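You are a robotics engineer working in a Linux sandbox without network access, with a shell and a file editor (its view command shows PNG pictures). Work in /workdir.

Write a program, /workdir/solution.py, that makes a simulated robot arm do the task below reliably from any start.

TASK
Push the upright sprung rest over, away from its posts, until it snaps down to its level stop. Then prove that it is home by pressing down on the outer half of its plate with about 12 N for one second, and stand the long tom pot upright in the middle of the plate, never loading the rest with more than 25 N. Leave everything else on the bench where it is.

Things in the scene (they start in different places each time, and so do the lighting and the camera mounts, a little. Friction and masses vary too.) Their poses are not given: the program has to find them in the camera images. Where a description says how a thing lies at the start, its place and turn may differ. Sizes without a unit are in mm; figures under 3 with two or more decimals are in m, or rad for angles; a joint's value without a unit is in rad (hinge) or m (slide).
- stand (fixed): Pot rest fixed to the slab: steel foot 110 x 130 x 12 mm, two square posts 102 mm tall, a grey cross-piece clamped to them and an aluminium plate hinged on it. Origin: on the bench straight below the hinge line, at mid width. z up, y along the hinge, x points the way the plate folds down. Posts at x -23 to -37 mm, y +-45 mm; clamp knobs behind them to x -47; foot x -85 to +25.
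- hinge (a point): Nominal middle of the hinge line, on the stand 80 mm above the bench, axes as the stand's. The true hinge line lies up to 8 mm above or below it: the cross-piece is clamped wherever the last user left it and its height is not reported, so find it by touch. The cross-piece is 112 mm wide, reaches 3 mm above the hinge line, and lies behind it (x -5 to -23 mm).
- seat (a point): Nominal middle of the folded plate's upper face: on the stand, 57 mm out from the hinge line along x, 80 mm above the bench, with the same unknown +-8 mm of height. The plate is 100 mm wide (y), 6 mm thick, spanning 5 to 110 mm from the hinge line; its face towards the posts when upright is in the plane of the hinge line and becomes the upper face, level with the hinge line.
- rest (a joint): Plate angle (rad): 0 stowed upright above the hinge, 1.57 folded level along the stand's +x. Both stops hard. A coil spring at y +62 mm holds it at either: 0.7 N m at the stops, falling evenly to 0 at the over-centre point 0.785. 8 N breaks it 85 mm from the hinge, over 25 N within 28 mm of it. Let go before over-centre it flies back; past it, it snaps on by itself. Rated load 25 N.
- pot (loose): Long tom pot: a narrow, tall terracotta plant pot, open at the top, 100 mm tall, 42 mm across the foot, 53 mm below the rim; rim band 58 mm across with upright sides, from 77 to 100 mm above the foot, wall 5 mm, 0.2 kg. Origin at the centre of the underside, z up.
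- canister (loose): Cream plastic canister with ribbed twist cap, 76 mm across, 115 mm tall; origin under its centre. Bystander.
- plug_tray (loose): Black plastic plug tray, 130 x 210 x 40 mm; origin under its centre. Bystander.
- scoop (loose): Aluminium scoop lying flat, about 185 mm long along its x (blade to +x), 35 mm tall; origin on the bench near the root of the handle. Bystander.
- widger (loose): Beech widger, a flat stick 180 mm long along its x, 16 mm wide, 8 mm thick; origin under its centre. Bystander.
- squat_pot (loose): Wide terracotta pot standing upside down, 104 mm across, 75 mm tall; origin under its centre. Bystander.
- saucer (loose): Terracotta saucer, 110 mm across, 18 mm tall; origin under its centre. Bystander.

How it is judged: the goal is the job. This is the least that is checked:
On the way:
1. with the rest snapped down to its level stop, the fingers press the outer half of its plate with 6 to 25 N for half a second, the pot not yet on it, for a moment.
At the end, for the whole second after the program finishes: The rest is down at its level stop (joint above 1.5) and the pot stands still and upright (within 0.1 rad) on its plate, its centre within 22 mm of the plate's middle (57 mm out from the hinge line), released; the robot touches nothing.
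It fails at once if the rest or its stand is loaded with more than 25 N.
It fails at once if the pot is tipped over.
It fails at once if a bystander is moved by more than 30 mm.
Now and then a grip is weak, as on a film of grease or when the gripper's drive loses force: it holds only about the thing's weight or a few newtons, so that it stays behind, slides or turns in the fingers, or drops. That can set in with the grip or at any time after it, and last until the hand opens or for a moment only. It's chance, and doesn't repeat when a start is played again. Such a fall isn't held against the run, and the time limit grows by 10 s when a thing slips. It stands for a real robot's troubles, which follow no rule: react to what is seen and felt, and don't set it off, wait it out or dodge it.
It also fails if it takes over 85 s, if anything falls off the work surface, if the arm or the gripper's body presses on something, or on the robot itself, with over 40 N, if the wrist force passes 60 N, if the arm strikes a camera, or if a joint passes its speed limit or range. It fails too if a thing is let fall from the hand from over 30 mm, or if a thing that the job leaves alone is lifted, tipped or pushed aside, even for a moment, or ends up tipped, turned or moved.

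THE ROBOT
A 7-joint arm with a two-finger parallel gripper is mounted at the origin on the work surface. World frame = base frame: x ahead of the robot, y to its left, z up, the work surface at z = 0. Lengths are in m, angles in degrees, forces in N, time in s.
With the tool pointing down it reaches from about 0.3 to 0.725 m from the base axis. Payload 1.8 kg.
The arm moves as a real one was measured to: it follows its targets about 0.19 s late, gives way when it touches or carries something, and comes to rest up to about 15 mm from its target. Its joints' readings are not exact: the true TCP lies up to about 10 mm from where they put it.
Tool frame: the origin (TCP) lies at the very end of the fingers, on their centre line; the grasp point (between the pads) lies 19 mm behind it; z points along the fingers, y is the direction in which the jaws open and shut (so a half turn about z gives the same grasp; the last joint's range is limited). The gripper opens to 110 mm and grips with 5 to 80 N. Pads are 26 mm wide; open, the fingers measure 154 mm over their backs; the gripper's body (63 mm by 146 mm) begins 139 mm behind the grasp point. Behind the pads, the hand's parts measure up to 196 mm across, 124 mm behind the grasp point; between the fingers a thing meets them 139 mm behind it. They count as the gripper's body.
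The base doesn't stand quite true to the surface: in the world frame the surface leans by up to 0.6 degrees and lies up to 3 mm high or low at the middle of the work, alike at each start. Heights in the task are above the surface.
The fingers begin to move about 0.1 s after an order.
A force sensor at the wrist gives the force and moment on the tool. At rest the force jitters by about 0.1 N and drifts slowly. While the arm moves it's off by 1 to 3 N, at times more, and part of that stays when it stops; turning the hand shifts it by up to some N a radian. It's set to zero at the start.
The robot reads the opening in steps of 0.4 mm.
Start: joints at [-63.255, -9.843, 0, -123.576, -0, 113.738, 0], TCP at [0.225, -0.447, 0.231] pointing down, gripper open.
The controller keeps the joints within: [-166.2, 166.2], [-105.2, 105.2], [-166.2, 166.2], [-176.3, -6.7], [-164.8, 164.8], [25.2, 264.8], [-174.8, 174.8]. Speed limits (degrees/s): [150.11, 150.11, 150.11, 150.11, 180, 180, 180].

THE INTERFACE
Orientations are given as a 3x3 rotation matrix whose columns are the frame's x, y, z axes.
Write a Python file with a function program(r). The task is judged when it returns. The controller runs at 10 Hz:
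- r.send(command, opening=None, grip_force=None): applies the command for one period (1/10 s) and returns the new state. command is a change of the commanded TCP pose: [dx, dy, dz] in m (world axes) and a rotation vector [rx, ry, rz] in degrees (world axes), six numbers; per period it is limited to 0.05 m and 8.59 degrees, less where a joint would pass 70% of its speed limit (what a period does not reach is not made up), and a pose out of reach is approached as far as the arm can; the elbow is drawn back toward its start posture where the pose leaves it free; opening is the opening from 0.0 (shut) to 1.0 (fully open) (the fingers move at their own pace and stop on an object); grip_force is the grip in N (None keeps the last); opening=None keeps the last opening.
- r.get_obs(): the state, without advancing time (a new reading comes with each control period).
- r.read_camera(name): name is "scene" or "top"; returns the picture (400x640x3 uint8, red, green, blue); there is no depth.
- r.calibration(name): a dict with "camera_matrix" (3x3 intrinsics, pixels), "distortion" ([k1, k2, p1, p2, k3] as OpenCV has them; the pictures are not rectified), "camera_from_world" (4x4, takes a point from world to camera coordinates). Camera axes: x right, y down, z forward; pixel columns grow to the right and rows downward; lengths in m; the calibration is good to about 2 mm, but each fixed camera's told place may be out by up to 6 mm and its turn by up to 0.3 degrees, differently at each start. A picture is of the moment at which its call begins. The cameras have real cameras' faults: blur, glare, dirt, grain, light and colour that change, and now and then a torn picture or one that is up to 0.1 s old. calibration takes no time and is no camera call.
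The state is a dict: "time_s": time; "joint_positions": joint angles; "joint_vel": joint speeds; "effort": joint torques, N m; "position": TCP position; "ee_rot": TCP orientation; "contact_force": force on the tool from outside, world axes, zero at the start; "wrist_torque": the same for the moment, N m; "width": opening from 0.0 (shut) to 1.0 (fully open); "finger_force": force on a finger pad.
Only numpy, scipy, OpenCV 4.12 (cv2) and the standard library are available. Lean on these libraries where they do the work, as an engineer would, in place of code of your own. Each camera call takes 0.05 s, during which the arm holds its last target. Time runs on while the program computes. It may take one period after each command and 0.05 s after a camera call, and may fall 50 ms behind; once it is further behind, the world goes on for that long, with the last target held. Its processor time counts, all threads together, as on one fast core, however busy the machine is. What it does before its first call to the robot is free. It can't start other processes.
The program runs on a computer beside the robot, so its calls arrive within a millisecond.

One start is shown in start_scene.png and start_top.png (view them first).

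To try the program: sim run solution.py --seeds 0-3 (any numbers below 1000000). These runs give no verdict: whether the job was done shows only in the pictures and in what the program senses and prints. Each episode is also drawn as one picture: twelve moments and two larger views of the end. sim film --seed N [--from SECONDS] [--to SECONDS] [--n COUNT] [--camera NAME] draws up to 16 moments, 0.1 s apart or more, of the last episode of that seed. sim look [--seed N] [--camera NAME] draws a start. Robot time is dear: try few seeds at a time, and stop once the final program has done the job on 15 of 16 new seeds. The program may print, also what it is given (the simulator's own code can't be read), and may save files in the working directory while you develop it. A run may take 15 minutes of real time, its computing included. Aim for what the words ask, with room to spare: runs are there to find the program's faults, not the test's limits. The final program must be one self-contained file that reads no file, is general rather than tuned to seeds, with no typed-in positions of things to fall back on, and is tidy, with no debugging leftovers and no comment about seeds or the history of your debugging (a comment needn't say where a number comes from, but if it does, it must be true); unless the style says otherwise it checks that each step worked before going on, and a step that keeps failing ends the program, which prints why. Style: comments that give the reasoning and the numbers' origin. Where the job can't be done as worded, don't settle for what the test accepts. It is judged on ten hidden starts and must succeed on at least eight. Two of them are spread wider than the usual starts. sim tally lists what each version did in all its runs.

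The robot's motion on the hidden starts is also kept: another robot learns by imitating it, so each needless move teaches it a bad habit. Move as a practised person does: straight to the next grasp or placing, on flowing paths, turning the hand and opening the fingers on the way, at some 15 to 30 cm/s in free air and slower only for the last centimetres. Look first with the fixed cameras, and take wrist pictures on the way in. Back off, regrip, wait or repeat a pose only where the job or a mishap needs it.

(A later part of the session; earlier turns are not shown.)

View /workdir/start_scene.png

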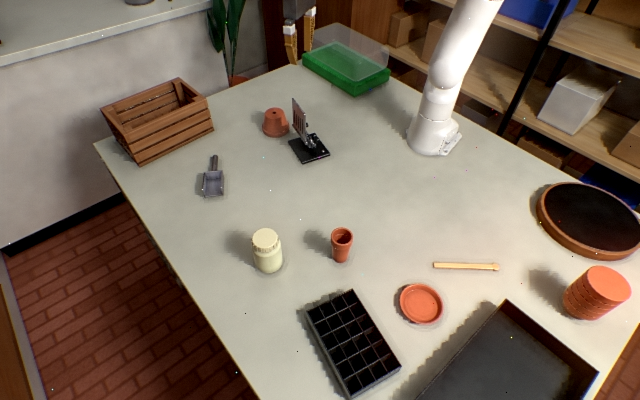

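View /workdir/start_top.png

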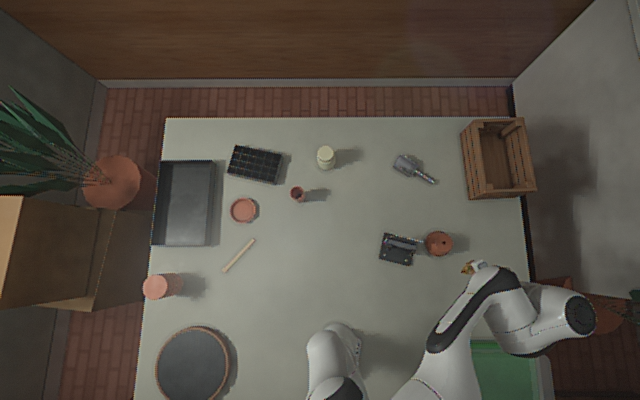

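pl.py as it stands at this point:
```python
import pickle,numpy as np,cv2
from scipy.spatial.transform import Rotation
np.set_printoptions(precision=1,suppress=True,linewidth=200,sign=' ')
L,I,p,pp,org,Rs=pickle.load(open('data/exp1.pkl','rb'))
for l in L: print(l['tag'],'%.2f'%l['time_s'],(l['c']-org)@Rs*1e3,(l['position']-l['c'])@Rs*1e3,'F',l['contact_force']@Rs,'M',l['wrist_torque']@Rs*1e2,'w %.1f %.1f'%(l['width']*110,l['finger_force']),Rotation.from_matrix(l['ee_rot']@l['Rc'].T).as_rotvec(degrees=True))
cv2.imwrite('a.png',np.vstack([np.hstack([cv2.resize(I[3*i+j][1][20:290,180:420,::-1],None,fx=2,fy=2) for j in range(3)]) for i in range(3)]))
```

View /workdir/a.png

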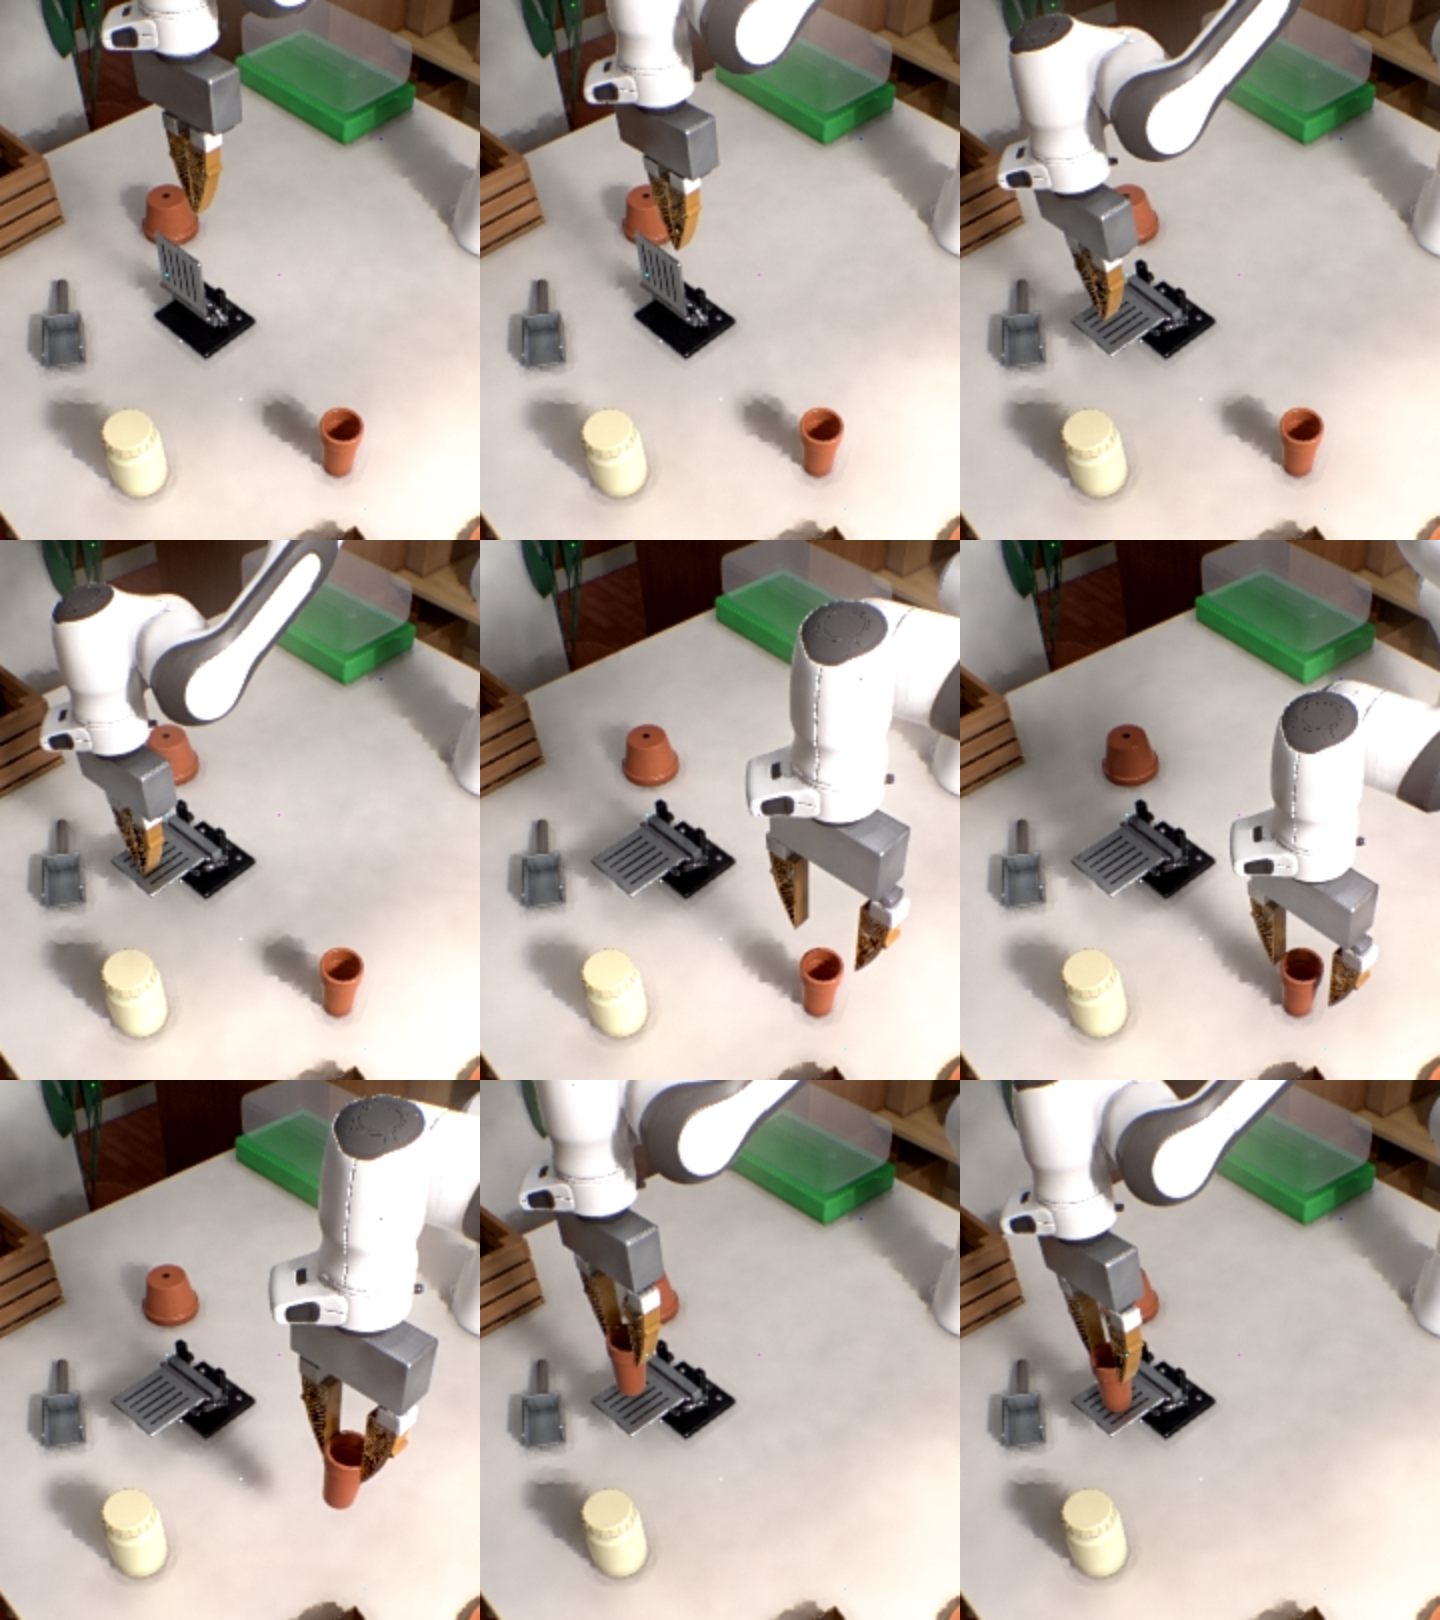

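```bash
cd /workdir; python3 pl.py | sed -n 136,190p; python3 -c "
import pickle,numpy as np,cv2
L,I,*_=pickle.load(open('data/exp1.pkl','rb'))
cv2.imwrite('b.png',np.vstack([np.hstack([cv2.resize(I[3*i+j][2][110:290,240:440,::-1],None,fx=2,fy=2) for j in range(3)]) for i in range(3)]))
print(L[-1]['joint_positions'],L[-1]['position'])"
```

View /workdir/pics/film_25_3.png

View /workdir/b.png

```text
f 14.53 [ 80.   0.  69.] [-2.2  2.3  5.3] F [-0.9  0.3  2. ] M [  6.   22.7   0.1] w 0.4 1.3 [ 0.8  0.6  0.6]
f 14.63 [ 80.   0.  68.] [-2.2  2.3  6.2] F [-1.1  0.3  2.2] M [  7.5  28.7   0.8] w 0.4 1.2 [ 0.8  0.6  0.6]
f 14.73 [ 80.   0.  67.] [-2.2  2.3  7.2] F [-1.2  0.5  2.6] M [  9.8  30.6   0.5] w 0.4 1.4 [ 0.8  0.6  0.6]
f 14.83 [ 80.   0.  66.] [-2.2  2.3  8.1] F [-1.5  0.4  3.2] M [ 11.7  36.5   0.9] w 0.4 1.8 [ 0.8  0.6  0.6]
f 14.93 [ 80.   0.  65.] [-2.2  2.3  9.1] F [-1.5  0.4  3.8] M [ 15.1  42.5   1.1] w 0.4 2.0 [ 0.8  0.6  0.6]
f 15.03 [ 80.   0.  64.] [-2.2  2.3 10. ] F [-1.7  0.5  4.2] M [ 17.9  48.1   1.8] w 0.4 2.3 [ 0.8  0.5  0.6]
f 15.13 [ 80.   0.  63.] [-2.1  2.3 10.9] F [-1.8  0.6  5. ] M [ 21.   53.6   1.4] w 0.4 2.7 [ 0.8  0.5  0.6]
f 15.23 [ 80.   0.  62.] [-2.1  2.3 11.9] F [-2.1  0.5  5.4] M [ 23.8  58.7   1.9] w 0.4 3.0 [ 0.7  0.5  0.6]
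f 15.33 [ 80.   0.  61.] [-2.1  2.3 12.8] F [-2.1  0.7  6.1] M [ 26.3  64.3   2.4] w 0.4 3.3 [ 0.7  0.5  0.6]
f 15.43 [ 80.   0.  60.] [-2.1  2.3 13.8] F [-2.3  0.7  6.8] M [ 28.9  70.6   2.8] w 0.4 3.6 [ 0.7  0.5  0.6]
f 15.53 [ 80.   0.  59.] [-2.1  2.3 14.7] F [-2.4  0.7  7.4] M [ 32.   76.3   2.2] w 0.4 3.9 [ 0.7  0.5  0.6]
f 15.63 [ 80.   0.  58.] [-2.1  2.3 15.7] F [-2.5  0.9  8.1] M [ 35.2  81.2   2.6] w 0.4 4.2 [ 0.7  0.5  0.6]
f 15.73 [ 80.   0.  57.] [-2.1  2.3 16.6] F [-2.6  0.8  8.6] M [ 37.2  87.2   2.2] w 0.4 4.5 [ 0.7  0.5  0.6]
f 15.83 [ 80.   0.  56.] [-2.1  2.3 17.6] F [-2.7  0.9  9.1] M [ 40.1  93.7   2.7] w 0.4 4.8 [ 0.7  0.5  0.6]
g 15.93 [ 80.   0.  56.] [-2.1  2.3 17.5] F [-3.1  1.   9.9] M [ 43.2  98.6   3.1] w 0.4 5.0 [ 0.7  0.5  0.6]
g 16.03 [ 80.   0.  56.] [-2.1  2.3 17.5] F [-3.   1.   9.8] M [ 43.2  99.3   2.7] w 0.4 5.0 [ 0.7  0.5  0.6]
g 16.13 [ 80.   0.  56.] [-2.1  2.3 17.5] F [-2.8  1.   9.8] M [ 43.3  98.9   2.8] w 0.4 5.0 [ 0.7  0.5  0.6]
g 16.23 [ 80.   0.  56.] [-2.1  2.3 17.5] F [-2.8  0.9  9.8] M [ 43.7  98.5   2.9] w 0.4 5.0 [ 0.7  0.5  0.6]
g 16.33 [ 80.   0.  56.] [-2.1  2.3 17.5] F [-2.9  0.9  9.8] M [ 43.8  98.    2.5] w 0.4 5.0 [ 0.7  0.5  0.6]
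g 16.43 [ 80.   0.  56.] [-2.1  2.3 17.5] F [-3.1  1.1  9.9] M [ 42.9  98.1   3.2] w 0.4 5.0 [ 0.7  0.5  0.6]
g 16.53 [ 80.   0.  56.] [-2.1  2.3 17.5] F [-2.9  1.   9.7] M [ 43.6  98.1   3.6] w 0.4 5.0 [ 0.7  0.5  0.6]
g 16.63 [ 80.   0.  56.] [-2.1  2.3 17.5] F [-2.9  1.   9.8] M [ 43.4  97.7   2.7] w 0.4 5.0 [ 0.7  0.5  0.6]
g 16.73 [ 80.   0.  56.] [-2.1  2.3 17.5] F [-2.9  1.   9.6] M [ 42.8  97.7   2.7] w 0.4 5.0 [ 0.7  0.5  0.6]
g 16.83 [ 80.   0.  56.] [-2.1  2.3 17.5] F [-2.9  1.   9.7] M [ 43.   98.7   2.3] w 0.4 5.0 [ 0.7  0.5  0.6]
g 16.93 [ 80.   0.  56.] [-2.1  2.3 17.5] F [-2.9  1.   9.7] M [ 43.1  97.6   3. ] w 0.4 5.0 [ 0.7  0.5  0.6]
g 17.03 [ 80.   0.  56.] [-2.1  2.3 17.5] F [-2.9  1.   9.7] M [ 43.2  98.    3.3] w 0.4 5.0 [ 0.7  0.5  0.6]
g 17.13 [ 80.   0.  56.] [-2.1  2.3 17.5] F [-3.   1.   9.7] M [ 44.2  97.6   2.9] w 0.4 5.0 [ 0.7  0.5  0.6]
g 17.23 [ 80.   0.  56.] [-2.1  2.3 17.5] F [-2.8  0.9  9.8] M [ 43.6  97.8   3.2] w 0.4 5.0 [ 0.7  0.5  0.7]
g 17.33 [ 80.   0.  56.] [-2.1  2.3 17.5] F [-2.9  1.   9.6] M [ 42.6  97.7   3.5] w 0.4 5.0 [ 0.7  0.5  0.7]
g 17.43 [ 80.   0.  56.] [-2.1  2.3 17.5] F [-2.9  0.9  9.8] M [ 44.3  97.9   3.1] w 0.4 5.0 [ 0.7  0.5  0.7]
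h 17.63 [ 80.    0.   58.9] [-2.1  2.3 14.6] F [-2.8  0.9  9.7] M [ 44.2  97.5   2.5] w 0.4 5.0 [ 0.7  0.5  0.7]
h 17.73 [ 80.    0.   66.8] [-2.1  2.3  6.7] F [-2.9  1.   9.6] M [ 43.2  96.3   3.2] w 0.4 5.0 [ 0.7  0.5  0.7]
h 17.83 [ 80.    0.   78.5] [-2.   2.2 -4.6] F [-2.9  1.2  5.8] M [ 36.5  91.    2.6] w 0.4 3.0 [ 0.7  0.5  0.7]
h 17.93 [ 80.    0.   92.6] [ -1.7   2.1 -18.1] F [-0.6  0.3  0.1] M [  3.5  17.4   0.2] w 0.4 0.3 [ 0.7  0.4  0.7]
h 18.03 [  80.    0.  108.] [ -0.1   1.5 -31.1] F [-0.5 -0.6 -0.9] M [-3.2  8.2 -0.3] w 0.4 0.0 [ 0.6  0.2  0.7]
h 18.13 [  80.     0.   123.4] [  2.5   0.4 -38.7] F [ 0.  -1.  -0.8] M [-5.4  3.8 -0.1] w 0.4 0.0 [ 0.5 -0.2  0.7]
h 18.23 [  80.     0.   137.5] [  4.   -0.2 -39.2] F [ 0.9 -0.4 -0.6] M [-4.3  5.2  0.2] w 0.4 0.0 [ 0.4 -0.3  0.7]
h 18.33 [  80.     0.   149.2] [  4.8  -0.6 -34. ] F [-0.1  1.4  0.9] M [-3.7  5.4 -0.4] w 0.4 0.0 [ 0.4 -0.5  0.7]
h 18.43 [  80.     0.   157.1] [  5.   -0.8 -25.3] F [-0.6  0.6  1.2] M [-3.5  6.4  0.1] w 0.4 0.0 [ 0.3 -0.6  0.7]
h 18.53 [  80.    0.  160.] [  4.8  -0.8 -14.7] F [ 0.9  0.2  0.8] M [-2.   7.   0.2] w 0.4 0.0 [ 0.2 -0.7  0.7]
h 18.63 [  80.    0.  160.] [ 4.4 -0.7 -6.2] F [-0.2  0.   0.9] M [-2.6  8.6 -0.4] w 0.4 0.0 [ 0.2 -0.8  0.7]
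h 18.73 [  80.    0.  160.] [ 4.1 -0.5 -3.1] F [-0.1  0.3  0.1] M [-2.1  7.1 -0.3] w 0.4 0.0 [ 0.2 -0.8  0.7]
h 18.83 [  80.    0.  160.] [ 3.5 -0.4 -3.1] F [-0.1 -0.  -0.1] M [-1.4  9.5  0.3] w 0.4 0.0 [ 0.2 -0.7  0.7]
h 18.93 [  80.    0.  160.] [ 3.2 -0.3 -3.2] F [-0.2 -0.1 -0.2] M [-3.   7.7 -0.1] w 0.4 0.0 [ 0.3 -0.7  0.7]
h 19.03 [  80.    0.  160.] [ 3.1 -0.3 -3.2] F [-0.1 -0.1 -0.2] M [-3.5  6.4  0. ] w 0.4 0.0 [ 0.3 -0.6  0.7]
i 19.13 [  79.3    4.3  160. ] [ 3.8 -4.6 -3.2] F [-0.1 -0.  -0.5] M [-4.8  7.3  0.1] w 0.4 0.0 [ 0.3 -0.6  0.7]
i 19.23 [  77.5   16.5  160. ] [  5.9 -15.9  -3.2] F [-0.5 -1.  -0.4] M [-11.1   9.1  -1. ] w 26.4 0.0 [ 0.3 -0.6  0.7]
i 19.33 [  74.7   35.4  160. ] [  9.9 -30.7  -3.5] F [-0.3 -1.7 -0.1] M [-19.6   4.3  -0.4] w 66.0 0.0 [ 0.3 -0.6  0.7]
i 19.43 [  71.    59.7  160. ] [ 13.9 -44.4  -4.8] F [-0.4 -1.8  0. ] M [-24.5   2.4   0.1] w 89.8 0.0 [ 0.4 -0.3  0.7]
i 19.53 [  66.7   88.3  160. ] [ 16.8 -53.5  -6.1] F [ 1.7 -1.8 -0.6] M [-23.2  -0.1  -0.6] w 93.2 0.0 [ 0.6  0.1  0.7]
i 19.63 [  61.9  119.9  160. ] [ 18.8 -57.8  -6.4] F [ 1.1 -1.1  0.2] M [-17.4  -1.   -0.8] w 93.6 0.0 [ 0.8  0.6  0.7]
i 19.73 [  56.9  153.3  160. ] [ 20.7 -58.9  -5.6] F [ 0.3 -1.3  0.6] M [-13.3  -3.3  -0.3] w 93.6 0.0 [ 1.   0.8  0.8]
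i 19.83 [  51.8  187.3  160. ] [ 21.6 -57.6  -4.5] F [ 2.1 -3.  -0.2] M [-9.  -5.  -0.8] w 93.6 0.0 [ 1.2  1.   0.8]
i 19.93 [  46.7  220.7  160. ] [ 21.  -54.7  -3.5] F [-2.4 -1.1  0.7] M [-5.6 -3.5  0.2] w 93.6 0.0 [ 1.3  1.1  0.9]
i 20.03 [  42.   252.3  160. ] [ 19.1 -50.3  -2.9] F [-1.1  0.6 -0. ] M [-2.4 -2.6 -0. ] w 93.6 0.0 [ 1.3  1.1  0.9]
[-15.06418685  14.69071384  -1.40427141 -93.15458386   1.27263293
 108.41652539 -21.40310295] [ 0.61776593 -0.17573388  0.23127541]
```

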